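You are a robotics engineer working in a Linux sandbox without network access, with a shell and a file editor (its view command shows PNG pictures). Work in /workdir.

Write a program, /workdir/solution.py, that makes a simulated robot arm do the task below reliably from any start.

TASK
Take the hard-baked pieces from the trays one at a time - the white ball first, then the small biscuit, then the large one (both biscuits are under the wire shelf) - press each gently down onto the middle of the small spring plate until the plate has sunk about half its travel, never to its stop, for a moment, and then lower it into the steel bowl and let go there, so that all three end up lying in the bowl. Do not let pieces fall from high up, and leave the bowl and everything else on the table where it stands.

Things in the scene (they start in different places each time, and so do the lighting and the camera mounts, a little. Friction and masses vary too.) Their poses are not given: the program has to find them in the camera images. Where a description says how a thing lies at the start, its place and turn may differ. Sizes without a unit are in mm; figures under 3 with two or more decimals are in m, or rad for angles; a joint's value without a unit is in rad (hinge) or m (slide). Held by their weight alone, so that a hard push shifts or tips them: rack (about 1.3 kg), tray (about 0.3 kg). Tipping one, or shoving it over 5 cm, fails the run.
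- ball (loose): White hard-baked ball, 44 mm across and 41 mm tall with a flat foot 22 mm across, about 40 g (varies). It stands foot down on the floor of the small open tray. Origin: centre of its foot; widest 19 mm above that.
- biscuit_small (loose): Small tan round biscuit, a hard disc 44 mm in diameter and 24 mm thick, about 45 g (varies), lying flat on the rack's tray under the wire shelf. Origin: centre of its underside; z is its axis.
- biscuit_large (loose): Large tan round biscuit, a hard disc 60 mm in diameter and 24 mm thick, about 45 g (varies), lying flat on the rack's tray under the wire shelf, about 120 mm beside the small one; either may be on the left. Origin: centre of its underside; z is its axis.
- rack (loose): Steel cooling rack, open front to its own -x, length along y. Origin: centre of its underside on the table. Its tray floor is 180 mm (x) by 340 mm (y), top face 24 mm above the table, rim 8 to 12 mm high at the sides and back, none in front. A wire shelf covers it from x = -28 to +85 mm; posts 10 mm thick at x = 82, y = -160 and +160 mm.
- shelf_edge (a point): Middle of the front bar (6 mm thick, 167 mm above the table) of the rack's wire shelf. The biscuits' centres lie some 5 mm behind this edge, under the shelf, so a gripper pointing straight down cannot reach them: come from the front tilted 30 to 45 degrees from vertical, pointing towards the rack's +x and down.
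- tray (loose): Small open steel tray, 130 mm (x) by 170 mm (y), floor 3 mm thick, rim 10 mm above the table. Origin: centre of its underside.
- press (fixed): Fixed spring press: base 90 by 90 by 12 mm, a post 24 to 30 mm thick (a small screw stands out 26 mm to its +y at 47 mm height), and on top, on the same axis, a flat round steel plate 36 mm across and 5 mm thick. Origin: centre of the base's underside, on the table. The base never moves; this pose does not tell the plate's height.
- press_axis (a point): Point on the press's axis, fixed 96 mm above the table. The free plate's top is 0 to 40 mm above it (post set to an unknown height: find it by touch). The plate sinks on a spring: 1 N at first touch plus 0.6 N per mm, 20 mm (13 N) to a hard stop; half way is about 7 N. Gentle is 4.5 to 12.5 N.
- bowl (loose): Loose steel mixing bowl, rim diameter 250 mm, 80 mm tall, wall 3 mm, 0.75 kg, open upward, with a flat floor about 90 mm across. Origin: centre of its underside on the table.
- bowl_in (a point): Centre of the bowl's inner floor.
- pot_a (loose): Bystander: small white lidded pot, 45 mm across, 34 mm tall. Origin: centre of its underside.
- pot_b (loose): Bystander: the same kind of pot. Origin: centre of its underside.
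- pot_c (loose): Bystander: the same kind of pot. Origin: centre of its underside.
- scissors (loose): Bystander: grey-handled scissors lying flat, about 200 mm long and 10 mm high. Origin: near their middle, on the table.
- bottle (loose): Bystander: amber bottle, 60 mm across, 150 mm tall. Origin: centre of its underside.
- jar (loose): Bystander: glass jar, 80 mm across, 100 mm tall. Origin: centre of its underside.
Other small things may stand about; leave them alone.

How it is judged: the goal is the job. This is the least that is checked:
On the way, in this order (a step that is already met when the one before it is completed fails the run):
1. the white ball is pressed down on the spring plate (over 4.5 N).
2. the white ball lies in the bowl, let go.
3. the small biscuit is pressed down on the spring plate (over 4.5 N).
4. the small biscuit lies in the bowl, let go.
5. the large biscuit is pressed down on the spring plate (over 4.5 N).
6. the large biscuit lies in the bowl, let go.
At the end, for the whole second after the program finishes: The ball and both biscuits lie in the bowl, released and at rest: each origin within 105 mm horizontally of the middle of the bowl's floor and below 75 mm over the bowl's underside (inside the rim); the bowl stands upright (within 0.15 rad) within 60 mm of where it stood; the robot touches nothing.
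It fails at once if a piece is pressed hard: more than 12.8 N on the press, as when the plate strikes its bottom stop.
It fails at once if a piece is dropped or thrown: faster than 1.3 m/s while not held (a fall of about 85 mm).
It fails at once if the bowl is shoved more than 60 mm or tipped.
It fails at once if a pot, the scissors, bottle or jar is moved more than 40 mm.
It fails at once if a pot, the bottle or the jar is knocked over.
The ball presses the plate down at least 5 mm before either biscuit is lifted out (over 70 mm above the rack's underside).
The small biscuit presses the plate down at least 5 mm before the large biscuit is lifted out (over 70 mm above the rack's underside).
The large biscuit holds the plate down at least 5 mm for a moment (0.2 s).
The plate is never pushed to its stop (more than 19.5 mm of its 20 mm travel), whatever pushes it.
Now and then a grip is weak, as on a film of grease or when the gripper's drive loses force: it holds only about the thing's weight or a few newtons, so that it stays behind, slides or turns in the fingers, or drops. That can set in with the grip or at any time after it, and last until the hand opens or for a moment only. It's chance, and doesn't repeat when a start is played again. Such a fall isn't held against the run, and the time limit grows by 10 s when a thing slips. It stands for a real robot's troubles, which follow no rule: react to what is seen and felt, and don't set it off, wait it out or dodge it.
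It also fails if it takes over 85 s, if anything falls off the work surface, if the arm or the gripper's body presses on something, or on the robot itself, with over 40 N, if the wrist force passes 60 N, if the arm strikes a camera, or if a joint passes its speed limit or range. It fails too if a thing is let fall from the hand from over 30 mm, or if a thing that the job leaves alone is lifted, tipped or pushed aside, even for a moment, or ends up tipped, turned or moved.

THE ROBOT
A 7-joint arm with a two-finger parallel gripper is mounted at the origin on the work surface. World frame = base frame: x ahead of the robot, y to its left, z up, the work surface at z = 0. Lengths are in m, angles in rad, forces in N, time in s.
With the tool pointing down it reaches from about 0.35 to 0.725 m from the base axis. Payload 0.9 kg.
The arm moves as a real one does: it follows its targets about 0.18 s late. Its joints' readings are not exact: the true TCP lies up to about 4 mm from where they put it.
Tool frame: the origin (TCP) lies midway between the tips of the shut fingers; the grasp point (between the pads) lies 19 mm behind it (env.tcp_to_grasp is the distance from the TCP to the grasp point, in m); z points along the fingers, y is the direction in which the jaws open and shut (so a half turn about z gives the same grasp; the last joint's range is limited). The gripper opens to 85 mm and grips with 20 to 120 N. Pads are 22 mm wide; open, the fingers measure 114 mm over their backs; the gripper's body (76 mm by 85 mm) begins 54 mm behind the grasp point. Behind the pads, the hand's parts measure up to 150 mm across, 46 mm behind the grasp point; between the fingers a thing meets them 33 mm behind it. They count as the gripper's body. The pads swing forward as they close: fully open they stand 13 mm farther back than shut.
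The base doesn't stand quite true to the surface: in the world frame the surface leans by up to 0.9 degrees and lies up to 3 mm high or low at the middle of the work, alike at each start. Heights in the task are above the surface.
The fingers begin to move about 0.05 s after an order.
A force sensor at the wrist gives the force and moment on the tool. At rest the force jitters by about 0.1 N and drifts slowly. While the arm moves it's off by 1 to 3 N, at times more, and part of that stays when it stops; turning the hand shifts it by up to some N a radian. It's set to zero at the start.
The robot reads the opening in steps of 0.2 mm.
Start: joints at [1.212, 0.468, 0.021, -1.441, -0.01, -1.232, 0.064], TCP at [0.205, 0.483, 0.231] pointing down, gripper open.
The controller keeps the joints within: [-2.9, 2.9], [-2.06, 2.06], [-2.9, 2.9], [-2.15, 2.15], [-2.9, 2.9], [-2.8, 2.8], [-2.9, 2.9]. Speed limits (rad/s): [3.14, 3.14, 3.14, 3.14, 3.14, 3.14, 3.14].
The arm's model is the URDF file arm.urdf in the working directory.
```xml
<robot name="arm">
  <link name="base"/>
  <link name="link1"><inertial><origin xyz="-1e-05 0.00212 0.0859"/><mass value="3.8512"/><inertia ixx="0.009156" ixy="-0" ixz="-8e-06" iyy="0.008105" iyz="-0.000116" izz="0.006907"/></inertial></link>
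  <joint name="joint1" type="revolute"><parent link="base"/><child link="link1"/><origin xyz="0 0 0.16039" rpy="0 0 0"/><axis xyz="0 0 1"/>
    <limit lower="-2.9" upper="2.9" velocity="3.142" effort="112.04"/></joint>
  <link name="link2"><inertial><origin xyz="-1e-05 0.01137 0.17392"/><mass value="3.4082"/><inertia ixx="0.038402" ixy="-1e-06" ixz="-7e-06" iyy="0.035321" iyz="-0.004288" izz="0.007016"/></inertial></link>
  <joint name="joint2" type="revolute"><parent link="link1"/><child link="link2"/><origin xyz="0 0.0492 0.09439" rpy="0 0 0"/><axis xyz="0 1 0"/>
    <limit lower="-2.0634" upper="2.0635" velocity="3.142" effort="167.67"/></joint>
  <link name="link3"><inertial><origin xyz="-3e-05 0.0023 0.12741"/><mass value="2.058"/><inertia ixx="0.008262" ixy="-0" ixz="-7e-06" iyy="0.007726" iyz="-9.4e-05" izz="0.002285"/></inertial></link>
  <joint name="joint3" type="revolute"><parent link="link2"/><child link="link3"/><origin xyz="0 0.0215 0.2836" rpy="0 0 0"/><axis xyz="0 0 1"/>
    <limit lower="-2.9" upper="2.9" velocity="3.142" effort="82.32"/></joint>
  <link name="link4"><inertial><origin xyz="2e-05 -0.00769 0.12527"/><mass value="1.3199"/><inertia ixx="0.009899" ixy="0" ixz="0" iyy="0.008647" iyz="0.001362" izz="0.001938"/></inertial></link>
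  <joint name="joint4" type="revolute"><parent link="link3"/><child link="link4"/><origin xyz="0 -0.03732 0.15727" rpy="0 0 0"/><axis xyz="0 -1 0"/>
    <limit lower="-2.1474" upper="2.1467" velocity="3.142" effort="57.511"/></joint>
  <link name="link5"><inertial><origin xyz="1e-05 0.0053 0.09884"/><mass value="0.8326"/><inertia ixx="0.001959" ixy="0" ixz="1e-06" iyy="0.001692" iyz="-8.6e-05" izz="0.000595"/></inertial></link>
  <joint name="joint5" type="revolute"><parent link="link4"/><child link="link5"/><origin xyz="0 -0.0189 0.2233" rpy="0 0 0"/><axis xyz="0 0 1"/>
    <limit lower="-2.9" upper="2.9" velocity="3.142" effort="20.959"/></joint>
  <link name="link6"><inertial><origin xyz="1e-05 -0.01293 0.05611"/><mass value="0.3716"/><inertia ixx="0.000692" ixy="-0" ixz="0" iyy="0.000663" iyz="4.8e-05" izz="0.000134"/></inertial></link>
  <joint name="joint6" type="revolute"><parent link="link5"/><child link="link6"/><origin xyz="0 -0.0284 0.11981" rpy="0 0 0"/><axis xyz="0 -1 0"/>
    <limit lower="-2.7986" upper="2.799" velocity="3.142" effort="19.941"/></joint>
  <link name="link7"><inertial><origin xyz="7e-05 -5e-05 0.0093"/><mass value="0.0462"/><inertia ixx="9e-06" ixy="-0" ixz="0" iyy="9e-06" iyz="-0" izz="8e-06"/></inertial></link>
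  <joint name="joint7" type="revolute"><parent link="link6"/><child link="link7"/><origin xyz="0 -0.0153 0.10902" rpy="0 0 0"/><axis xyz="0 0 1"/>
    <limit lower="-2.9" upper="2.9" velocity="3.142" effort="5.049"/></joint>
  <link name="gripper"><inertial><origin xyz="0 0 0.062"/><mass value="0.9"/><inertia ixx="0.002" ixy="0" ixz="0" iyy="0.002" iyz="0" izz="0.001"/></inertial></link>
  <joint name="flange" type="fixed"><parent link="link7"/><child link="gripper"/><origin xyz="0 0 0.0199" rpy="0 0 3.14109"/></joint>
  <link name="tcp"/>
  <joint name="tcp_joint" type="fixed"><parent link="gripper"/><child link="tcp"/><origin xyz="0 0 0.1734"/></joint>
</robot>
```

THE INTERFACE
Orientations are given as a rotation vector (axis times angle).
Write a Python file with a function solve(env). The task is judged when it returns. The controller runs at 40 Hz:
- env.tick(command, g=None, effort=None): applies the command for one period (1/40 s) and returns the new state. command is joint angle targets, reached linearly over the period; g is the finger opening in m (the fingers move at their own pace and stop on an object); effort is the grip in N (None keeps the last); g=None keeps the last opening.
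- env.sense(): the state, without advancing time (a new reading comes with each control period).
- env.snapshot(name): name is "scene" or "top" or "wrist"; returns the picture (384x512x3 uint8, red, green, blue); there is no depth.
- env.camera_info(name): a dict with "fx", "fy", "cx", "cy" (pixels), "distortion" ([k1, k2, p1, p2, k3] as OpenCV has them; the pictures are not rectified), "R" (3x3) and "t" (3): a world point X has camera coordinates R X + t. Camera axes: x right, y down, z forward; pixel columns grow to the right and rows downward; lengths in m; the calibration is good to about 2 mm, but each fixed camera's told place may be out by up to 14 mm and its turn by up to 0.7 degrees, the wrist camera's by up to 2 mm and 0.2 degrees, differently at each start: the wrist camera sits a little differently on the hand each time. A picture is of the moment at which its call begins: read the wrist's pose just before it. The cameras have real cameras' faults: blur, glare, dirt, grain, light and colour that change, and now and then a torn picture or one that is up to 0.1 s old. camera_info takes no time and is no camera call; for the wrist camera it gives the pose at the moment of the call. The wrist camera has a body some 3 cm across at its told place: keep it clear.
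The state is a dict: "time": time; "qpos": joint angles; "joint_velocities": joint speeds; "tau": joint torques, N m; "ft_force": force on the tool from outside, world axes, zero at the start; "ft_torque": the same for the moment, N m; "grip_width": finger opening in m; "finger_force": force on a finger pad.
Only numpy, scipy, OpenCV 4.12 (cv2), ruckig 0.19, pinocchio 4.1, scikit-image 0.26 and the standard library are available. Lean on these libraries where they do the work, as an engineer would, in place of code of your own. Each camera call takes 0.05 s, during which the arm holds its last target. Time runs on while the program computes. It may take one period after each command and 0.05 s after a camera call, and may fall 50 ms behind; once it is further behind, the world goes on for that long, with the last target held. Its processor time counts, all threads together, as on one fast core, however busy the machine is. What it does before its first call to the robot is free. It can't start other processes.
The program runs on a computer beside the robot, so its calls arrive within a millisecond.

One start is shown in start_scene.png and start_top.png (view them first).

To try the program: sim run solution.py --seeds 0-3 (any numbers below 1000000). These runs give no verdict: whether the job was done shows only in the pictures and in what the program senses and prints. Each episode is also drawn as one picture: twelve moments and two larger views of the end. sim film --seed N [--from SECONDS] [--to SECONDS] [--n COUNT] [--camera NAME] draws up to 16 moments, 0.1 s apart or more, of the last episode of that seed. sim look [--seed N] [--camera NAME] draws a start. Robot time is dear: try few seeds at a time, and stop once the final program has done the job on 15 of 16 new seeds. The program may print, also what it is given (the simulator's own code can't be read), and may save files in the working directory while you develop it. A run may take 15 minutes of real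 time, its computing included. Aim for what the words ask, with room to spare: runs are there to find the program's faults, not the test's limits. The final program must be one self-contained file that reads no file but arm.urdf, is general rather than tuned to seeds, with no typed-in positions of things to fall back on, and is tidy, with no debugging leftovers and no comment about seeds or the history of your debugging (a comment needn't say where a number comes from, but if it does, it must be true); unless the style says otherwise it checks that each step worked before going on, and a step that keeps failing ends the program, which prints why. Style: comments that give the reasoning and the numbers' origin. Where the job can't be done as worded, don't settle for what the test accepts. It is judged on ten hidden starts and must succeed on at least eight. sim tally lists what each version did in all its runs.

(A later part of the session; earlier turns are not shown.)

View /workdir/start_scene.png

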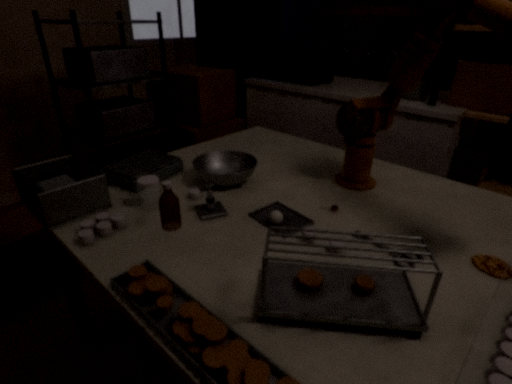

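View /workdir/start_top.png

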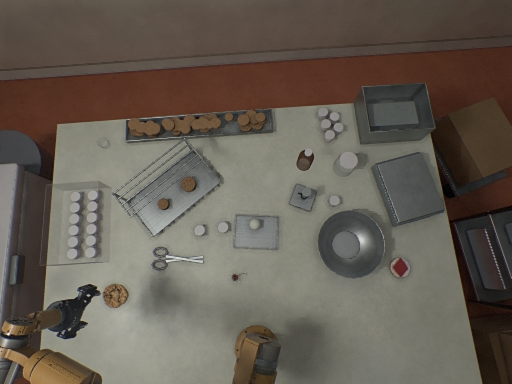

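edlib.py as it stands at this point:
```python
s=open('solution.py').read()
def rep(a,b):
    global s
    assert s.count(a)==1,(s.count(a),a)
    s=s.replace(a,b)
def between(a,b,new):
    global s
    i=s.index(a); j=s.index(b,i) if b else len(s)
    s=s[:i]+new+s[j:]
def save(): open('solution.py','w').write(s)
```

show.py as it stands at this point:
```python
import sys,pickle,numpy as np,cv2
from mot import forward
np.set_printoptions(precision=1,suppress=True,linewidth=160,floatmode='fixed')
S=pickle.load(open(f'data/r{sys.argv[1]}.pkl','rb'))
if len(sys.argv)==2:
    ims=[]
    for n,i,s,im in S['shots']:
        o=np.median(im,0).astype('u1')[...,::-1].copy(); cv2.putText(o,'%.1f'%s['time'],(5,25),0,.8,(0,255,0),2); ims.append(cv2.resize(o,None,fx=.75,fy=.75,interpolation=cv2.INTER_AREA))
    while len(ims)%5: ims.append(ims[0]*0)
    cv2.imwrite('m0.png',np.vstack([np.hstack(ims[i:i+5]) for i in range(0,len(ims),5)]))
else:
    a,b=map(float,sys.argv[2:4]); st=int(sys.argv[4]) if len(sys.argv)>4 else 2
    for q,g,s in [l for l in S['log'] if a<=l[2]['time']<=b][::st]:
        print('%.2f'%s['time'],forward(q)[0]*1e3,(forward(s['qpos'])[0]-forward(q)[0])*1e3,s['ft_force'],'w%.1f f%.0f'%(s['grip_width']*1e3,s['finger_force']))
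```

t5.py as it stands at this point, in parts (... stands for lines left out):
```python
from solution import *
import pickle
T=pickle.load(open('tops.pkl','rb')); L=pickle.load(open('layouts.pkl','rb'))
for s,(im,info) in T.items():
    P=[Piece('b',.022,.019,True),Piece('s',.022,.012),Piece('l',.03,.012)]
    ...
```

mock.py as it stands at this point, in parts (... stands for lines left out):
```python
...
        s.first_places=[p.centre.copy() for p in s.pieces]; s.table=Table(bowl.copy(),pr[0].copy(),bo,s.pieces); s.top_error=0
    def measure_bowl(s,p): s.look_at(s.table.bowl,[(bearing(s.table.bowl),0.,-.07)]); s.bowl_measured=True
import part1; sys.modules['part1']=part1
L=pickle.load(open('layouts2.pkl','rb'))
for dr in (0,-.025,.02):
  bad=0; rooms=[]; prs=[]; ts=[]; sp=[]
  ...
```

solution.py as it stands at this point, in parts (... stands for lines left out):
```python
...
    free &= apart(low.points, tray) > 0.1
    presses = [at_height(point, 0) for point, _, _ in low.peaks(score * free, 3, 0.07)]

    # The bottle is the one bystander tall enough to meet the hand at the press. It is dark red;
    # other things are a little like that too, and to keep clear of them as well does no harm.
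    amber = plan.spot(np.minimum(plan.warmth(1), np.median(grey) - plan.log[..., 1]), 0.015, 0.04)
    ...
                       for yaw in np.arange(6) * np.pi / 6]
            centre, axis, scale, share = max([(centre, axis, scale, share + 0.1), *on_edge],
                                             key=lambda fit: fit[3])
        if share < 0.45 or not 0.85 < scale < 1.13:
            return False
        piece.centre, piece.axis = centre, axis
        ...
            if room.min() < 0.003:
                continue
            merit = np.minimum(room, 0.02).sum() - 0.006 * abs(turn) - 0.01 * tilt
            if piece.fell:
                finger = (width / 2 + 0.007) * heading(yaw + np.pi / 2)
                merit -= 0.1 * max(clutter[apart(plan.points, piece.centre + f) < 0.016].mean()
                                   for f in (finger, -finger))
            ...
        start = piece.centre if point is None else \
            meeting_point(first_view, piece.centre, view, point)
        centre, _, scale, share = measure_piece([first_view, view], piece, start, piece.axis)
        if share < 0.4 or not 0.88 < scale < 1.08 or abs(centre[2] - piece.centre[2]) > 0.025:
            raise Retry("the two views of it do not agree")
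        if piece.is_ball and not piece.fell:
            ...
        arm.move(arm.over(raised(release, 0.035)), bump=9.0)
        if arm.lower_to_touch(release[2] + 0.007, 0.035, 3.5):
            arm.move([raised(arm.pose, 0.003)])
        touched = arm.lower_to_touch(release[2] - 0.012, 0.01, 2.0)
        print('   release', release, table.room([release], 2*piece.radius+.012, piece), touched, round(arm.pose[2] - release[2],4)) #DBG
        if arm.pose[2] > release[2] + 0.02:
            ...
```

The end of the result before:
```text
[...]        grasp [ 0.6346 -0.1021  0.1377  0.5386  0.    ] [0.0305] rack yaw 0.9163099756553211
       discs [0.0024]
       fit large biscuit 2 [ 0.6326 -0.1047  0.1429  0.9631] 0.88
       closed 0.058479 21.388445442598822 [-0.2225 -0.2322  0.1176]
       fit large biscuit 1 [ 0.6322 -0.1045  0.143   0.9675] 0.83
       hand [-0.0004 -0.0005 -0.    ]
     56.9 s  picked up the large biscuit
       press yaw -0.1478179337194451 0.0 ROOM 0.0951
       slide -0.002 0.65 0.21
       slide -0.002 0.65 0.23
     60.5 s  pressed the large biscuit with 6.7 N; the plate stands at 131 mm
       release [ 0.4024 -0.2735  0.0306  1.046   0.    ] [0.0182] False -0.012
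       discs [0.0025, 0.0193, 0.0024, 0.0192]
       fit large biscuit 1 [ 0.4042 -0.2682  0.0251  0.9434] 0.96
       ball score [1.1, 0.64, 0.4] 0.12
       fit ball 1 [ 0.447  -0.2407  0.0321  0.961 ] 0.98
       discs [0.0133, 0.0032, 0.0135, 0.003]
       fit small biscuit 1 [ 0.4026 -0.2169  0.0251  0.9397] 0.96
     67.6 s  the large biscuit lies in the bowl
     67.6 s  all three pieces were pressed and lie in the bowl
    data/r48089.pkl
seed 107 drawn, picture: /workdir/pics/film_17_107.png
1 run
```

```bash
cd /workdir; python - <<'E'
from edlib import *
between("    # The bottle is the one bystander","\n\n# -----",'''    # The bottle is the one bystander tall enough to meet the hand at the press. It is the one
    # thing thereabouts that is both red and dark; if there is none, it stands too far to matter.
    amber = np.minimum(plan.warmth(1), (np.median(grey) - plan.log[..., 1]) / 2)
    amber = cv2.GaussianBlur(np.maximum(amber, 0), (0, 0), 0.015 / plan.cell)
    near = off_rack & (apart(plan.points, presses[0]) < 0.3) \\
        & (apart(plan.points, (0, 0)) < REACH + 0.04)
    point, score, _ = plan.peaks(amber * near, 1, 0)[0]
    print('   amber', round(score,3), point) #DBG
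    bottles = [at_height(top.slide(point, 0.06), 0)] if score > 0.08 else []
    return at_height(bowl, 0), presses, bottles
''')
rep('''            if piece.fell:
                finger''','''            # The second picture is taken from `back`; it should be 17 degrees or more off the first.
            eye = back[:3] + attitude(*back[3:]) @ WRIST_CAMERA
            parallax = np.linalg.norm(unit(eye - piece.centre) - unit(view.eye - piece.centre))
            merit += 0.1 * min(parallax, 0.3)
            if piece.fell:
                finger''')
rep("release[2] - 0.012, 0.01","release[2] - 0.018, 0.01")
rep("0.88 < scale < 1.08","0.85 < scale < 1.1"); rep("0.85 < scale < 1.13","0.82 < scale < 1.15")
save()
E
python - <<'E'
import sys; sys.path.insert(0,'/workdir')
import os; os.chdir('/workdir')
from solution import *
import pickle,io,contextlib
T=pickle.load(open('tops.pkl','rb')); L=pickle.load(open('layouts.pkl','rb')); sc=[]
for s,(im,info) in T.items():
    P=[Piece('b',.022,.019,True),Piece('s',.022,.012),Piece('l',.03,.012)]; o=io.StringIO()
    with contextlib.redirect_stdout(o): bowl,pr,bo=survey(View(im,info),*P)
    sc.append(float(o.getvalue().split()[1]))
    if not bo or apart(bo[0],L[s][3])>.012: print(s,o.getvalue().strip(),L[s][3],pr[0])
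    L[s]=(*L[s][:3],np.array(bo).reshape(-1,3),L[s][4])
print(np.sort(sc))
pickle.dump(L,open('layouts2.pkl','wb'))
E
python mock.py; python show.py 11315
```

View /workdir/m0.png

```text
14 amber 0.072 [ 0.689 -0.279  0.044] [ 0.67492818 -0.27308594  0.        ] [ 0.611 -0.036  0.   ]
15 amber 0.104 [ 0.818 -0.003  0.044] [ 0.5473971  -0.33520244  0.        ] [ 0.623 -0.162  0.   ]
26 amber 0.077 [ 0.818 -0.006  0.044] [ 0.80225699 -0.00632769  0.        ] [ 0.653 -0.138  0.   ]
36 amber 0.054 [ 0.692 -0.312  0.044] [ 0.68958867 -0.30537294  0.        ] [ 0.686 -0.105  0.   ]
39 amber 0.087 [ 0.818 -0.003  0.044] [ 0.648183   -0.24055201  0.        ] [ 0.638 -0.06   0.   ]
66 amber 0.105 [ 0.818 -0.012  0.044] [ 0.80186923 -0.03894932  0.        ] [0.563 0.024 0.   ]
[0.054 0.072 0.077 0.087 0.101 0.104 0.105 0.105 0.113 0.115 0.116 0.132
 0.134 0.136 0.142 0.145 0.151 0.156 0.163 0.164 0.165 0.168 0.171 0.171
 0.175 0.179 0.182 0.183 0.186 0.188 0.19  0.19  0.19  0.191 0.191 0.193
 0.193 0.194 0.199 0.202 0.203 0.209 0.211 0.212 0.214 0.216 0.22  0.221
 0.234 0.24  0.24  0.241 0.247 0.258 0.258 0.261 0.27  0.271 0.294 0.316]
0 10 STOP AttributeError("'NoneType' object has no attribute 'eye'") STOP AttributeError("'NoneType [0.463 0.64  0.677 0.692] rackturn 0.11
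0 11 STOP AttributeError("'NoneType' object has no attribute 'eye'") STOP AttributeError("'NoneType [0.523 0.7   0.672 0.669] rackturn 0.03
0 12 STOP AttributeError("'NoneType' object has no attribute 'eye'") STOP AttributeError("'NoneType [0.595 0.65  0.673 0.677] rackturn 0.03
0 13 STOP AttributeError("'NoneType' object has no attribute 'eye'") STOP AttributeError("'NoneType [0.471 0.663 0.643 0.66 ] rackturn 0.14
0 14 STOP AttributeError("'NoneType' object has no attribute 'eye'") STOP AttributeError("'NoneType [0.477 0.612 0.693 0.658] rackturn 0.29
0 15 STOP AttributeError("'NoneType' object has no attribute 'eye'") STOP AttributeError("'NoneType [0.452 0.644 0.649 0.659] rackturn -0.07
0 16 STOP AttributeError("'NoneType' object has no attribute 'eye'") STOP AttributeError("'NoneType [0.612 0.684 0.665 0.701] rackturn 0.27
0 17 STOP AttributeError("'NoneType' object has no attribute 'eye'") STOP AttributeError("'NoneType [0.514 0.565 0.66  0.631] rackturn 0.23
0 18 STOP AttributeError("'NoneType' object has no attribute 'eye'") STOP AttributeError("'NoneType [0.548 0.645 0.623 0.567] rackturn 0.48
0 19 STOP AttributeError("'NoneType' object has no attribute 'eye'") STOP AttributeError("'NoneType [0.418 0.62  0.665 0.684] rackturn -0.15
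0 20 STOP AttributeError("'NoneType' object has no attribute 'eye'") STOP AttributeError("'NoneType [0.565 0.7   0.648 0.618] rackturn 0.23
0 21 STOP AttributeError("'NoneType' object has no attribute 'eye'") STOP AttributeError("'NoneType [0.621 0.627 0.699 0.693] rackturn 0.05
0 22 STOP AttributeError("'NoneType' object has no attribute 'eye'") STOP AttributeError("'NoneType [0.535 0.603 0.639 0.602] rackturn 0.30
0 23 STOP AttributeError("'NoneType' object has no attribute 'eye'") STOP AttributeError("'NoneType [0.497 0.626 0.684 0.679] rackturn -0.04
0 24 STOP AttributeError("'NoneType' object has no attribute 'eye'") STOP AttributeError("'NoneType [0.574 0.621 0.639 0.67 ] rackturn 0.25
0 25 STOP AttributeError("'NoneType' object has no attribute 'eye'") STOP AttributeError("'NoneType [0.518 0.674 0.616 0.648] rackturn 0.26
0 26 STOP AttributeError("'NoneType' object has no attribute 'eye'") STOP AttributeError("'NoneType [0.522 0.667 0.692 0.639] rackturn 0.44
0 27 STOP AttributeError("'NoneType' object has no attribute 'eye'") STOP AttributeError("'NoneType [0.581 0.649 0.605 0.63 ] rackturn 0.20
0 28 STOP AttributeError("'NoneType' object has no attribute 'eye'") STOP AttributeError("'NoneType [0.55  0.656 0.631 0.676] rackturn 0.36
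0 29 STOP AttributeError("'NoneType' object has no attribute 'eye'") STOP AttributeError("'NoneType [0.596 0.627 0.665 0.633] rackturn 0.25
0 30 STOP AttributeError("'NoneType' object has no attribute 'eye'") STOP AttributeError("'NoneType [0.453 0.666 0.679 0.638] rackturn 0.34
0 31 STOP AttributeError("'NoneType' object has no attribute 'eye'") STOP AttributeError("'NoneType [0.606 0.712 0.638 0.67 ] rackturn 0.25
0 32 STOP AttributeError("'NoneType' object has no attribute 'eye'") STOP AttributeError("'NoneType [0.532 0.597 0.689 0.671] rackturn 0.15
0 33 STOP AttributeError("'NoneType' object has no attribute 'eye'") STOP AttributeError("'NoneType [0.59  0.668 0.619 0.649] rackturn 0.24
0 34 STOP AttributeError("'NoneType' object has no attribute 'eye'") STOP AttributeError("'NoneType [0.558 0.709 0.685 0.667] rackturn 0.14
0 35 STOP AttributeError("'NoneType' object has no attribute 'eye'") STOP AttributeError("'NoneType [0.541 0.587 0.65  0.606] rackturn 0.33
0 36 STOP AttributeError("'NoneType' object has no attribute 'eye'") STOP AttributeError("'NoneType [0.572 0.694 0.68  0.7  ] rackturn 0.15
0 37 STOP AttributeError("'NoneType' object has no attribute 'eye'") STOP AttributeError("'NoneType [0.61  0.579 0.671 0.704] rackturn 0.27
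0 38 STOP AttributeError("'NoneType' object has no attribute 'eye'") STOP AttributeError("'NoneType [0.568 0.591 0.688 0.664] rackturn 0.19
0 39 STOP AttributeError("'NoneType' object has no attribute 'eye'") STOP AttributeError("'NoneType [0.553 0.641 0.702 0.685] rackturn 0.14
0 40 STOP AttributeError("'NoneType' object has no attribute 'eye'") STOP AttributeError("'NoneType [0.543 0.614 0.69  0.676] rackturn 0.12
0 41 STOP AttributeError("'NoneType' object has no attribute 'eye'") STOP AttributeError("'NoneType [0.558 0.607 0.713 0.671] rackturn 0.33
0 42 STOP AttributeError("'NoneType' object has no attribute 'eye'") STOP AttributeError("'NoneType [0.559 0.614 0.62  0.648] rackturn 0.24
0 43 STOP AttributeError("'NoneType' object has no attribute 'eye'") STOP AttributeError("'NoneType [0.56  0.657 0.659 0.714] rackturn 0.45
0 44 STOP AttributeError("'NoneType' object has no attribute 'eye'") STOP AttributeError("'NoneType [0.553 0.63  0.548 0.595] rackturn 0.39
0 45 STOP AttributeError("'NoneType' object has no attribute 'eye'") STOP AttributeError("'NoneType [0.565 0.56  0.664 0.624] rackturn 0.33
0 46 STOP AttributeError("'NoneType' object has no attribute 'eye'") STOP AttributeError("'NoneType [0.575 0.572 0.671 0.704] rackturn 0.26
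0 47 STOP AttributeError("'NoneType' object has no attribute 'eye'") STOP AttributeError("'NoneType [0.507 0.641 0.62  0.64 ] rackturn 0.15
0 48 STOP AttributeError("'NoneType' object has no attribute 'eye'") STOP AttributeError("'NoneType [0.511 0.704 0.656 0.62 ] rackturn 0.30
0 49 STOP AttributeError("'NoneType' object has no attribute 'eye'") STOP AttributeError("'NoneType [0.526 0.569 0.652 0.677] rackturn 0.20
0 50 STOP AttributeError("'NoneType' object has no attribute 'eye'") STOP AttributeError("'NoneType [0.618 0.579 0.665 0.704] rackturn 0.32
0 51 STOP AttributeError("'NoneType' object has no attribute 'eye'") STOP AttributeError("'NoneType [0.496 0.629 0.66  0.634] rackturn 0.20
0 52 STOP AttributeError("'NoneType' object has no attribute 'eye'") STOP AttributeError("'NoneType [0.483 0.667 0.678 0.689] rackturn 0.09
0 53 STOP AttributeError("'NoneType' object has no attribute 'eye'") STOP AttributeError("'NoneType [0.459 0.656 0.707 0.663] rackturn 0.36
0 54 STOP AttributeError("'NoneType' object has no attribute 'eye'") STOP AttributeError("'NoneType [0.524 0.629 0.703 0.689] rackturn 0.11
0 55 STOP AttributeError("'NoneType' object has no attribute 'eye'") STOP AttributeError("'NoneType [0.465 0.633 0.655 0.631] rackturn 0.20
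0 56 STOP AttributeError("'NoneType' object has no attribute 'eye'") STOP AttributeError("'NoneType [0.496 0.535 0.634 0.678] rackturn 0.36
0 57 STOP AttributeError("'NoneType' object has no attribute 'eye'") STOP AttributeError("'NoneType [0.629 0.687 0.682 0.675] rackturn 0.06
0 58 STOP AttributeError("'NoneType' object has no attribute 'eye'") STOP AttributeError("'NoneType [0.5   0.676 0.679 0.662] rackturn 0.13
0 59 STOP AttributeError("'NoneType' object has no attribute 'eye'") STOP AttributeError("'NoneType [0.443 0.646 0.696 0.672] rackturn 0.18
0 60 STOP AttributeError("'NoneType' object has no attribute 'eye'") STOP AttributeError("'NoneType [0.528 0.675 0.674 0.688] rackturn 0.11
0 61 STOP AttributeError("'NoneType' object has no attribute 'eye'") STOP AttributeError("'NoneType [0.518 0.625 0.666 0.623] rackturn 0.35
0 62 STOP AttributeError("'NoneType' object has no attribute 'eye'") STOP AttributeError("'NoneType [0.526 0.667 0.631 0.613] rackturn 0.15
0 63 STOP AttributeError("'NoneType' object has no attribute 'eye'") STOP AttributeError("'NoneType [0.498 0.6   0.672 0.7  ] rackturn 0.22
0 64 STOP AttributeError("'NoneType' object has no attribute 'eye'") STOP AttributeError("'NoneType [0.587 0.693 0.695 0.666] rackturn 0.24
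0 65 STOP AttributeError("'NoneType' object has no attribute 'eye'") STOP AttributeError("'NoneType [0.594 0.691 0.649 0.633] rackturn 0.13
0 66 STOP AttributeError("'NoneType' object has no attribute 'eye'") STOP AttributeError("'NoneType [0.614 0.564 0.679 0.652] rackturn 0.21
0 67 STOP AttributeError("'NoneType' object has no attribute 'eye'") STOP AttributeError("'NoneType [0.565 0.655 0.641 0.651] rackturn 0.08
0 68 STOP AttributeError("'NoneType' object has no attribute 'eye'") STOP AttributeError("'NoneType [0.55  0.6   0.619 0.652] rackturn 0.28
0 69 STOP AttributeError("'NoneType' object has no attribute 'eye'") STOP AttributeError("'NoneType [0.456 0.658 0.571 0.619] rackturn 0.40
0 bad 60 grasp rooms []
press rooms []
times [2.9   2.9   2.9   2.9   2.925] speed 1.8467899827232737
-0.025 10 STOP AttributeError("'NoneType' object has no attribute 'eye'") STOP AttributeError("'NoneType [0.438 0.615 0.652 0.667] rackturn 0.11
-0.025 11 STOP AttributeError("'NoneType' object has no attribute 'eye'") STOP AttributeError("'NoneType [0.498 0.675 0.648 0.644] rackturn 0.03
-0.025 12 STOP AttributeError("'NoneType' object has no attribute 'eye'") STOP AttributeError("'NoneType [0.57  0.625 0.648 0.652] rackturn 0.03
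-0.025 13 STOP AttributeError("'NoneType' object has no attribute 'eye'") STOP AttributeError("'NoneType [0.446 0.638 0.618 0.635] rackturn 0.14
-0.025 14 STOP AttributeError("'NoneType' object has no attribute 'eye'") STOP AttributeError("'NoneType [0.452 0.587 0.668 0.633] rackturn 0.29
-0.025 15 STOP AttributeError("'NoneType' object has no attribute 'eye'") STOP AttributeError("'NoneType [0.427 0.619 0.624 0.634] rackturn -0.07
-0.025 16 STOP AttributeError("'NoneType' object has no attribute 'eye'") STOP AttributeError("'NoneType [0.587 0.659 0.64  0.676] rackturn 0.27
-0.025 17 STOP AttributeError("'NoneType' object has no attribute 'eye'") STOP AttributeError("'NoneType [0.489 0.54  0.635 0.606] rackturn 0.23
-0.025 18 STOP AttributeError("'NoneType' object has no attribute 'eye'") STOP AttributeError("'NoneType [0.523 0.62  0.598 0.542] rackturn 0.48
-0.025 19 STOP AttributeError("'NoneType' object has no attribute 'eye'") STOP AttributeError("'NoneType [0.393 0.595 0.64  0.659] rackturn -0.15
-0.025 20 STOP AttributeError("'NoneType' object has no attribute 'eye'") STOP AttributeError("'NoneType [0.54  0.675 0.623 0.593] rackturn 0.23
-0.025 21 STOP AttributeError("'NoneType' object has no attribute 'eye'") STOP AttributeError("'NoneType [0.596 0.602 0.674 0.668] rackturn 0.05
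-0.025 22 STOP AttributeError("'NoneType' object has no attribute 'eye'") STOP AttributeError("'NoneType [0.51  0.578 0.614 0.577] rackturn 0.30
-0.025 23 STOP AttributeError("'NoneType' object has no attribute 'eye'") STOP AttributeError("'NoneType [0.472 0.601 0.659 0.654] rackturn -0.04
-0.025 24 STOP AttributeError("'NoneType' object has no attribute 'eye'") STOP AttributeError("'NoneType [0.549 0.596 0.614 0.645] rackturn 0.25
-0.025 25 STOP AttributeError("'NoneType' object has no attribute 'eye'") STOP AttributeError("'NoneType [0.493 0.649 0.591 0.623] rackturn 0.26
-0.025 26 STOP AttributeError("'NoneType' object has no attribute 'eye'") STOP AttributeError("'NoneType [0.497 0.642 0.667 0.614] rackturn 0.44
-0.025 27 STOP AttributeError("'NoneType' object has no attribute 'eye'") STOP AttributeError("'NoneType [0.556 0.624 0.58  0.605] rackturn 0.20
-0.025 28 STOP AttributeError("'NoneType' object has no attribute 'eye'") STOP AttributeError("'NoneType [0.525 0.631 0.606 0.651] rackturn 0.36
-0.025 29 STOP AttributeError("'NoneType' object has no attribute 'eye'") STOP AttributeError("'NoneType [0.571 0.602 0.64  0.608] rackturn 0.25
-0.025 30 STOP AttributeError("'NoneType' object has no attribute 'eye'") STOP AttributeError("'NoneType [0.428 0.641 0.655 0.614] rackturn 0.34
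-0.025 31 STOP AttributeError("'NoneType' object has no attribute 'eye'") STOP AttributeError("'NoneType [0.581 0.687 0.614 0.645] rackturn 0.25
-0.025 32 STOP AttributeError("'NoneType' object has no attribute 'eye'") STOP AttributeError("'NoneType [0.507 0.572 0.664 0.646] rackturn 0.15
-0.025 33 STOP AttributeError("'NoneType' object has no attribute 'eye'") STOP AttributeError("'NoneType [0.565 0.643 0.594 0.624] rackturn 0.24
-0.025 34 STOP AttributeError("'NoneType' object has no attribute 'eye'") STOP AttributeError("'NoneType [0.533 0.684 0.66  0.642] rackturn 0.14
-0.025 35 STOP AttributeError("'NoneType' object has no attribute 'eye'") STOP AttributeError("'NoneType [0.516 0.562 0.625 0.581] rackturn 0.33
-0.025 36 STOP AttributeError("'NoneType' object has no attribute 'eye'") STOP AttributeError("'NoneType [0.547 0.669 0.655 0.675] rackturn 0.15
-0.025 37 STOP AttributeError("'NoneType' object has no attribute 'eye'") STOP AttributeError("'NoneType [0.585 0.554 0.646 0.679] rackturn 0.27
-0.025 38 STOP AttributeError("'NoneType' object has no attribute 'eye'") STOP AttributeError("'NoneType [0.543 0.566 0.663 0.639] rackturn 0.19
-0.025 39 STOP AttributeError("'NoneType' object has no attribute 'eye'") STOP AttributeError("'NoneType [0.528 0.616 0.677 0.66 ] rackturn 0.14
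-0.025 40 STOP AttributeError("'NoneType' object has no attribute 'eye'") STOP AttributeError("'NoneType [0.518 0.589 0.666 0.651] rackturn 0.12
-0.025 41 STOP AttributeError("'NoneType' object has no attribute 'eye'") STOP AttributeError("'NoneType [0.533 0.582 0.689 0.647] rackturn 0.33
-0.025 42 STOP AttributeError("'NoneType' object has no attribute 'eye'") STOP AttributeError("'NoneType [0.534 0.589 0.595 0.624] rackturn 0.24
-0.025 43 STOP AttributeError("'NoneType' object has no attribute 'eye'") STOP AttributeError("'NoneType [0.535 0.632 0.634 0.689] rackturn 0.45
-0.025 44 STOP AttributeError("'NoneType' object has no attribute 'eye'") STOP AttributeError("'NoneType [0.528 0.605 0.523 0.57 ] rackturn 0.39
-0.025 45 STOP AttributeError("'NoneType' object has no attribute 'eye'") STOP AttributeError("'NoneType [0.54  0.535 0.639 0.599] rackturn 0.33
-0.025 46 STOP AttributeError("'NoneType' object has no attribute 'eye'") STOP AttributeError("'NoneType [0.55  0.547 0.646 0.679] rackturn 0.26
-0.025 47 STOP AttributeError("'NoneType' object has no attribute 'eye'") STOP AttributeError("'NoneType [0.482 0.616 0.596 0.615] rackturn 0.15
-0.025 48 STOP AttributeError("'NoneType' object has no attribute 'eye'") STOP AttributeError("'NoneType [0.486 0.679 0.631 0.595] rackturn 0.30
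-0.025 49 STOP AttributeError("'NoneType' object has no attribute 'eye'") STOP AttributeError("'NoneType [0.501 0.544 0.627 0.652] rackturn 0.20
-0.025 50 STOP AttributeError("'NoneType' object has no attribute 'eye'") STOP AttributeError("'NoneType [0.593 0.554 0.64  0.679] rackturn 0.32
-0.025 51 STOP AttributeError("'NoneType' object has no attribute 'eye'") STOP AttributeError("'NoneType [0.471 0.604 0.635 0.609] rackturn 0.20
-0.025 52 STOP AttributeError("'NoneType' object has no attribute 'eye'") STOP AttributeError("'NoneType [0.458 0.642 0.653 0.664] rackturn 0.09
-0.025 53 STOP AttributeError("'NoneType' object has no attribute 'eye'") STOP AttributeError("'NoneType [0.434 0.631 0.682 0.638] rackturn 0.35
-0.025 54 STOP AttributeError("'NoneType' object has no attribute 'eye'") STOP AttributeError("'NoneType [0.499 0.604 0.678 0.664] rackturn 0.11
-0.025 55 STOP AttributeError("'NoneType' object has no attribute 'eye'") STOP AttributeError("'NoneType [0.44  0.608 0.631 0.606] rackturn 0.20
-0.025 56 STOP AttributeError("'NoneType' object has no attribute 'eye'") STOP AttributeError("'NoneType [0.471 0.51  0.609 0.653] rackturn 0.36
-0.025 57 STOP AttributeError("'NoneType' object has no attribute 'eye'") STOP AttributeError("'NoneType [0.604 0.662 0.658 0.65 ] rackturn 0.06
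-0.025 58 STOP AttributeError("'NoneType' object has no attribute 'eye'") STOP AttributeError("'NoneType [0.475 0.651 0.655 0.637] rackturn 0.13
-0.025 59 STOP AttributeError("'NoneType' object has no attribute 'eye'") STOP AttributeError("'NoneType [0.418 0.621 0.671 0.647] rackturn 0.18
-0.025 60 STOP AttributeError("'NoneType' object has no attribute 'eye'") STOP AttributeError("'NoneType [0.503 0.65  0.649 0.663] rackturn 0.11
-0.025 61 STOP AttributeError("'NoneType' object has no attribute 'eye'") STOP AttributeError("'NoneType [0.493 0.6   0.641 0.598] rackturn 0.35
-0.025 62 STOP AttributeError("'NoneType' object has no attribute 'eye'") STOP AttributeError("'NoneType [0.501 0.642 0.607 0.588] rackturn 0.15
-0.025 63 STOP AttributeError("'NoneType' object has no attribute 'eye'") STOP AttributeError("'NoneType [0.473 0.575 0.647 0.675] rackturn 0.22
-0.025 64 STOP AttributeError("'NoneType' object has no attribute 'eye'") STOP AttributeError("'NoneType [0.562 0.668 0.67  0.641] rackturn 0.24
-0.025 65 STOP AttributeError("'NoneType' object has no attribute 'eye'") STOP AttributeError("'NoneType [0.569 0.666 0.624 0.608] rackturn 0.13
-0.025 66 STOP AttributeError("'NoneType' object has no attribute 'eye'") STOP AttributeError("'NoneType [0.589 0.539 0.654 0.627] rackturn 0.21
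-0.025 67 STOP AttributeError("'NoneType' object has no attribute 'eye'") STOP AttributeError("'NoneType [0.54  0.63  0.616 0.626] rackturn 0.08
-0.025 68 STOP AttributeError("'NoneType' object has no attribute 'eye'") STOP AttributeError("'NoneType [0.525 0.575 0.594 0.628] rackturn 0.28
-0.025 69 STOP AttributeError("'NoneType' object has no attribute 'eye'") STOP AttributeError("'NoneType [0.431 0.633 0.546 0.594] rackturn 0.40
-0.025 bad 60 grasp rooms []
press rooms []
times [2.875 2.875 2.875 2.9   2.9  ] speed 1.8429852268106428
0.02 10 STOP AttributeError("'NoneType' object has no attribute 'eye'") STOP AttributeError("'NoneType [0.483 0.66  0.697 0.712] rackturn 0.11
0.02 11 STOP AttributeError("'NoneType' object has no attribute 'eye'") STOP AttributeError("'NoneType [0.543 0.72  0.692 0.689] rackturn 0.03
0.02 12 STOP AttributeError("'NoneType' object has no attribute 'eye'") STOP AttributeError("'NoneType [0.615 0.67  0.693 0.697] rackturn 0.03
0.02 13 STOP AttributeError("'NoneType' object has no attribute 'eye'") STOP AttributeError("'NoneType [0.491 0.683 0.663 0.68 ] rackturn 0.14
0.02 14 STOP AttributeError("'NoneType' object has no attribute 'eye'") STOP AttributeError("'NoneType [0.497 0.632 0.713 0.678] rackturn 0.29
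0.02 15 STOP AttributeError("'NoneType' object has no attribute 'eye'") STOP AttributeError("'NoneType [0.472 0.664 0.669 0.679] rackturn -0.07
0.02 16 STOP AttributeError("'NoneType' object has no attribute 'eye'") STOP AttributeError("'NoneType [0.632 0.704 0.685 0.721] rackturn 0.27
0.02 17 STOP AttributeError("'NoneType' object has no attribute 'eye'") STOP AttributeError("'NoneType [0.534 0.585 0.68  0.651] rackturn 0.23
0.02 18 STOP AttributeError("'NoneType' object has no attribute 'eye'") STOP AttributeError("'NoneType [0.568 0.665 0.643 0.587] rackturn 0.48
0.02 19 STOP AttributeError("'NoneType' object has no attribute 'eye'") STOP AttributeError("'NoneType [0.438 0.64  0.685 0.704] rackturn -0.15
0.02 20 STOP AttributeError("'NoneType' object has no attribute 'eye'") STOP AttributeError("'NoneType [0.585 0.72  0.668 0.638] rackturn 0.23
0.02 21 STOP AttributeError("'NoneType' object has no attribute 'eye'") STOP AttributeError("'NoneType [0.641 0.647 0.719 0.713] rackturn 0.05
0.02 22 STOP AttributeError("'NoneType' object has no attribute 'eye'") STOP AttributeError("'NoneType [0.555 0.623 0.659 0.622] rackturn 0.30
0.02 23 STOP AttributeError("'NoneType' object has no attribute 'eye'") STOP AttributeError("'NoneType [0.517 0.646 0.704 0.699] rackturn -0.04
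0.02 24 STOP AttributeError("'NoneType' object has no attribute 'eye'") STOP AttributeError("'NoneType [0.594 0.641 0.659 0.69 ] rackturn 0.25
0.02 25 STOP AttributeError("'NoneType' object has no attribute 'eye'") STOP AttributeError("'NoneType [0.538 0.694 0.636 0.667] rackturn 0.26
0.02 26 STOP AttributeError("'NoneType' object has no attribute 'eye'") STOP AttributeError("'NoneType [0.542 0.687 0.712 0.659] rackturn 0.44
0.02 27 STOP AttributeError("'NoneType' object has no attribute 'eye'") STOP AttributeError("'NoneType [0.601 0.669 0.625 0.65 ] rackturn 0.20
0.02 28 STOP AttributeError("'NoneType' object has no attribute 'eye'") STOP AttributeError("'NoneType [0.57  0.676 0.651 0.696] rackturn 0.36
0.02 29 STOP AttributeError("'NoneType' object has no attribute 'eye'") STOP AttributeError("'NoneType [0.616 0.647 0.685 0.653] rackturn 0.25
0.02 30 STOP AttributeError("'NoneType' object has no attribute 'eye'") STOP AttributeError("'NoneType [0.473 0.686 0.699 0.658] rackturn 0.34
0.02 31 STOP AttributeError("'NoneType' object has no attribute 'eye'") STOP AttributeError("'NoneType [0.626 0.732 0.658 0.69 ] rackturn 0.25
0.02 32 STOP AttributeError("'NoneType' object has no attribute 'eye'") STOP AttributeError("'NoneType [0.552 0.617 0.709 0.691] rackturn 0.15
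0.02 33 STOP AttributeError("'NoneType' object has no attribute 'eye'") STOP AttributeError("'NoneType [0.61  0.688 0.639 0.669] rackturn 0.24
0.02 34 STOP AttributeError("'NoneType' object has no attribute 'eye'") STOP AttributeError("'NoneType [0.578 0.729 0.705 0.687] rackturn 0.14
0.02 35 STOP AttributeError("'NoneType' object has no attribute 'eye'") STOP AttributeError("'NoneType [0.561 0.607 0.669 0.626] rackturn 0.33
0.02 36 STOP AttributeError("'NoneType' object has no attribute 'eye'") STOP AttributeError("'NoneType [0.592 0.714 0.7   0.72 ] rackturn 0.15
0.02 37 STOP AttributeError("'NoneType' object has no attribute 'eye'") STOP AttributeError("'NoneType [0.63  0.599 0.691 0.724] rackturn 0.27
0.02 38 STOP AttributeError("'NoneType' object has no attribute 'eye'") STOP AttributeError("'NoneType [0.588 0.611 0.708 0.683] rackturn 0.19
0.02 39 STOP AttributeError("'NoneType' object has no attribute 'eye'") STOP AttributeError("'NoneType [0.573 0.661 0.722 0.704] rackturn 0.14
0.02 40 STOP AttributeError("'NoneType' object has no attribute 'eye'") STOP AttributeError("'NoneType [0.563 0.634 0.71  0.695] rackturn 0.12
0.02 41 STOP AttributeError("'NoneType' object has no attribute 'eye'") STOP AttributeError("'NoneType [0.578 0.627 0.733 0.691] rackturn 0.33
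0.02 42 STOP AttributeError("'NoneType' object has no attribute 'eye'") STOP AttributeError("'NoneType [0.579 0.634 0.64  0.668] rackturn 0.24
0.02 43 STOP AttributeError("'NoneType' object has no attribute 'eye'") STOP AttributeError("'NoneType [0.58  0.677 0.679 0.734] rackturn 0.45
0.02 44 STOP AttributeError("'NoneType' object has no attribute 'eye'") STOP AttributeError("'NoneType [0.573 0.65  0.568 0.615] rackturn 0.39
0.02 45 STOP AttributeError("'NoneType' object has no attribute 'eye'") STOP AttributeError("'NoneType [0.585 0.58  0.684 0.644] rackturn 0.33
0.02 46 STOP AttributeError("'NoneType' object has no attribute 'eye'") STOP AttributeError("'NoneType [0.595 0.592 0.691 0.724] rackturn 0.26
0.02 47 STOP AttributeError("'NoneType' object has no attribute 'eye'") STOP AttributeError("'NoneType [0.527 0.661 0.64  0.66 ] rackturn 0.15
0.02 48 STOP AttributeError("'NoneType' object has no attribute 'eye'") STOP AttributeError("'NoneType [0.531 0.724 0.676 0.64 ] rackturn 0.30
0.02 49 STOP AttributeError("'NoneType' object has no attribute 'eye'") STOP AttributeError("'NoneType [0.546 0.589 0.672 0.697] rackturn 0.20
0.02 50 STOP AttributeError("'NoneType' object has no attribute 'eye'") STOP AttributeError("'NoneType [0.638 0.599 0.685 0.724] rackturn 0.32
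0.02 51 STOP AttributeError("'NoneType' object has no attribute 'eye'") STOP AttributeError("'NoneType [0.516 0.649 0.68  0.654] rackturn 0.20
0.02 52 STOP AttributeError("'NoneType' object has no attribute 'eye'") STOP AttributeError("'NoneType [0.503 0.687 0.698 0.709] rackturn 0.09
0.02 53 STOP AttributeError("'NoneType' object has no attribute 'eye'") STOP AttributeError("'NoneType [0.479 0.676 0.727 0.683] rackturn 0.36
0.02 54 STOP AttributeError("'NoneType' object has no attribute 'eye'") STOP AttributeError("'NoneType [0.544 0.649 0.723 0.709] rackturn 0.11
0.02 55 STOP AttributeError("'NoneType' object has no attribute 'eye'") STOP AttributeError("'NoneType [0.485 0.653 0.675 0.651] rackturn 0.20
0.02 56 STOP AttributeError("'NoneType' object has no attribute 'eye'") STOP AttributeError("'NoneType [0.516 0.555 0.654 0.698] rackturn 0.36
0.02 57 STOP AttributeError("'NoneType' object has no attribute 'eye'") STOP AttributeError("'NoneType [0.649 0.707 0.702 0.695] rackturn 0.06
0.02 58 STOP AttributeError("'NoneType' object has no attribute 'eye'") STOP AttributeError("'NoneType [0.52  0.696 0.699 0.682] rackturn 0.13
0.02 59 STOP AttributeError("'NoneType' object has no attribute 'eye'") STOP AttributeError("'NoneType [0.463 0.666 0.716 0.692] rackturn 0.18
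0.02 60 STOP AttributeError("'NoneType' object has no attribute 'eye'") STOP AttributeError("'NoneType [0.548 0.695 0.694 0.708] rackturn 0.11
0.02 61 STOP AttributeError("'NoneType' object has no attribute 'eye'") STOP AttributeError("'NoneType [0.538 0.645 0.686 0.643] rackturn 0.35
0.02 62 STOP AttributeError("'NoneType' object has no attribute 'eye'") STOP AttributeError("'NoneType [0.546 0.687 0.651 0.633] rackturn 0.15
0.02 63 STOP AttributeError("'NoneType' object has no attribute 'eye'") STOP AttributeError("'NoneType [0.518 0.62  0.692 0.72 ] rackturn 0.22
0.02 64 STOP AttributeError("'NoneType' object has no attribute 'eye'") STOP AttributeError("'NoneType [0.607 0.713 0.715 0.686] rackturn 0.24
0.02 65 STOP AttributeError("'NoneType' object has no attribute 'eye'") STOP AttributeError("'NoneType [0.614 0.711 0.669 0.653] rackturn 0.13
0.02 66 STOP AttributeError("'NoneType' object has no attribute 'eye'") STOP AttributeError("'NoneType [0.634 0.584 0.699 0.672] rackturn 0.22
0.02 67 STOP AttributeError("'NoneType' object has no attribute 'eye'") STOP AttributeError("'NoneType [0.585 0.675 0.661 0.671] rackturn 0.08
0.02 68 STOP AttributeError("'NoneType' object has no attribute 'eye'") STOP AttributeError("'NoneType [0.57  0.62  0.638 0.672] rackturn 0.28
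0.02 69 STOP AttributeError("'NoneType' object has no attribute 'eye'") STOP AttributeError("'NoneType [0.476 0.678 0.59  0.639] rackturn 0.40
0.02 bad 60 grasp rooms []
press rooms []
times [2.9   2.925 2.925 2.925 2.925] speed 1.8505759868866223
```

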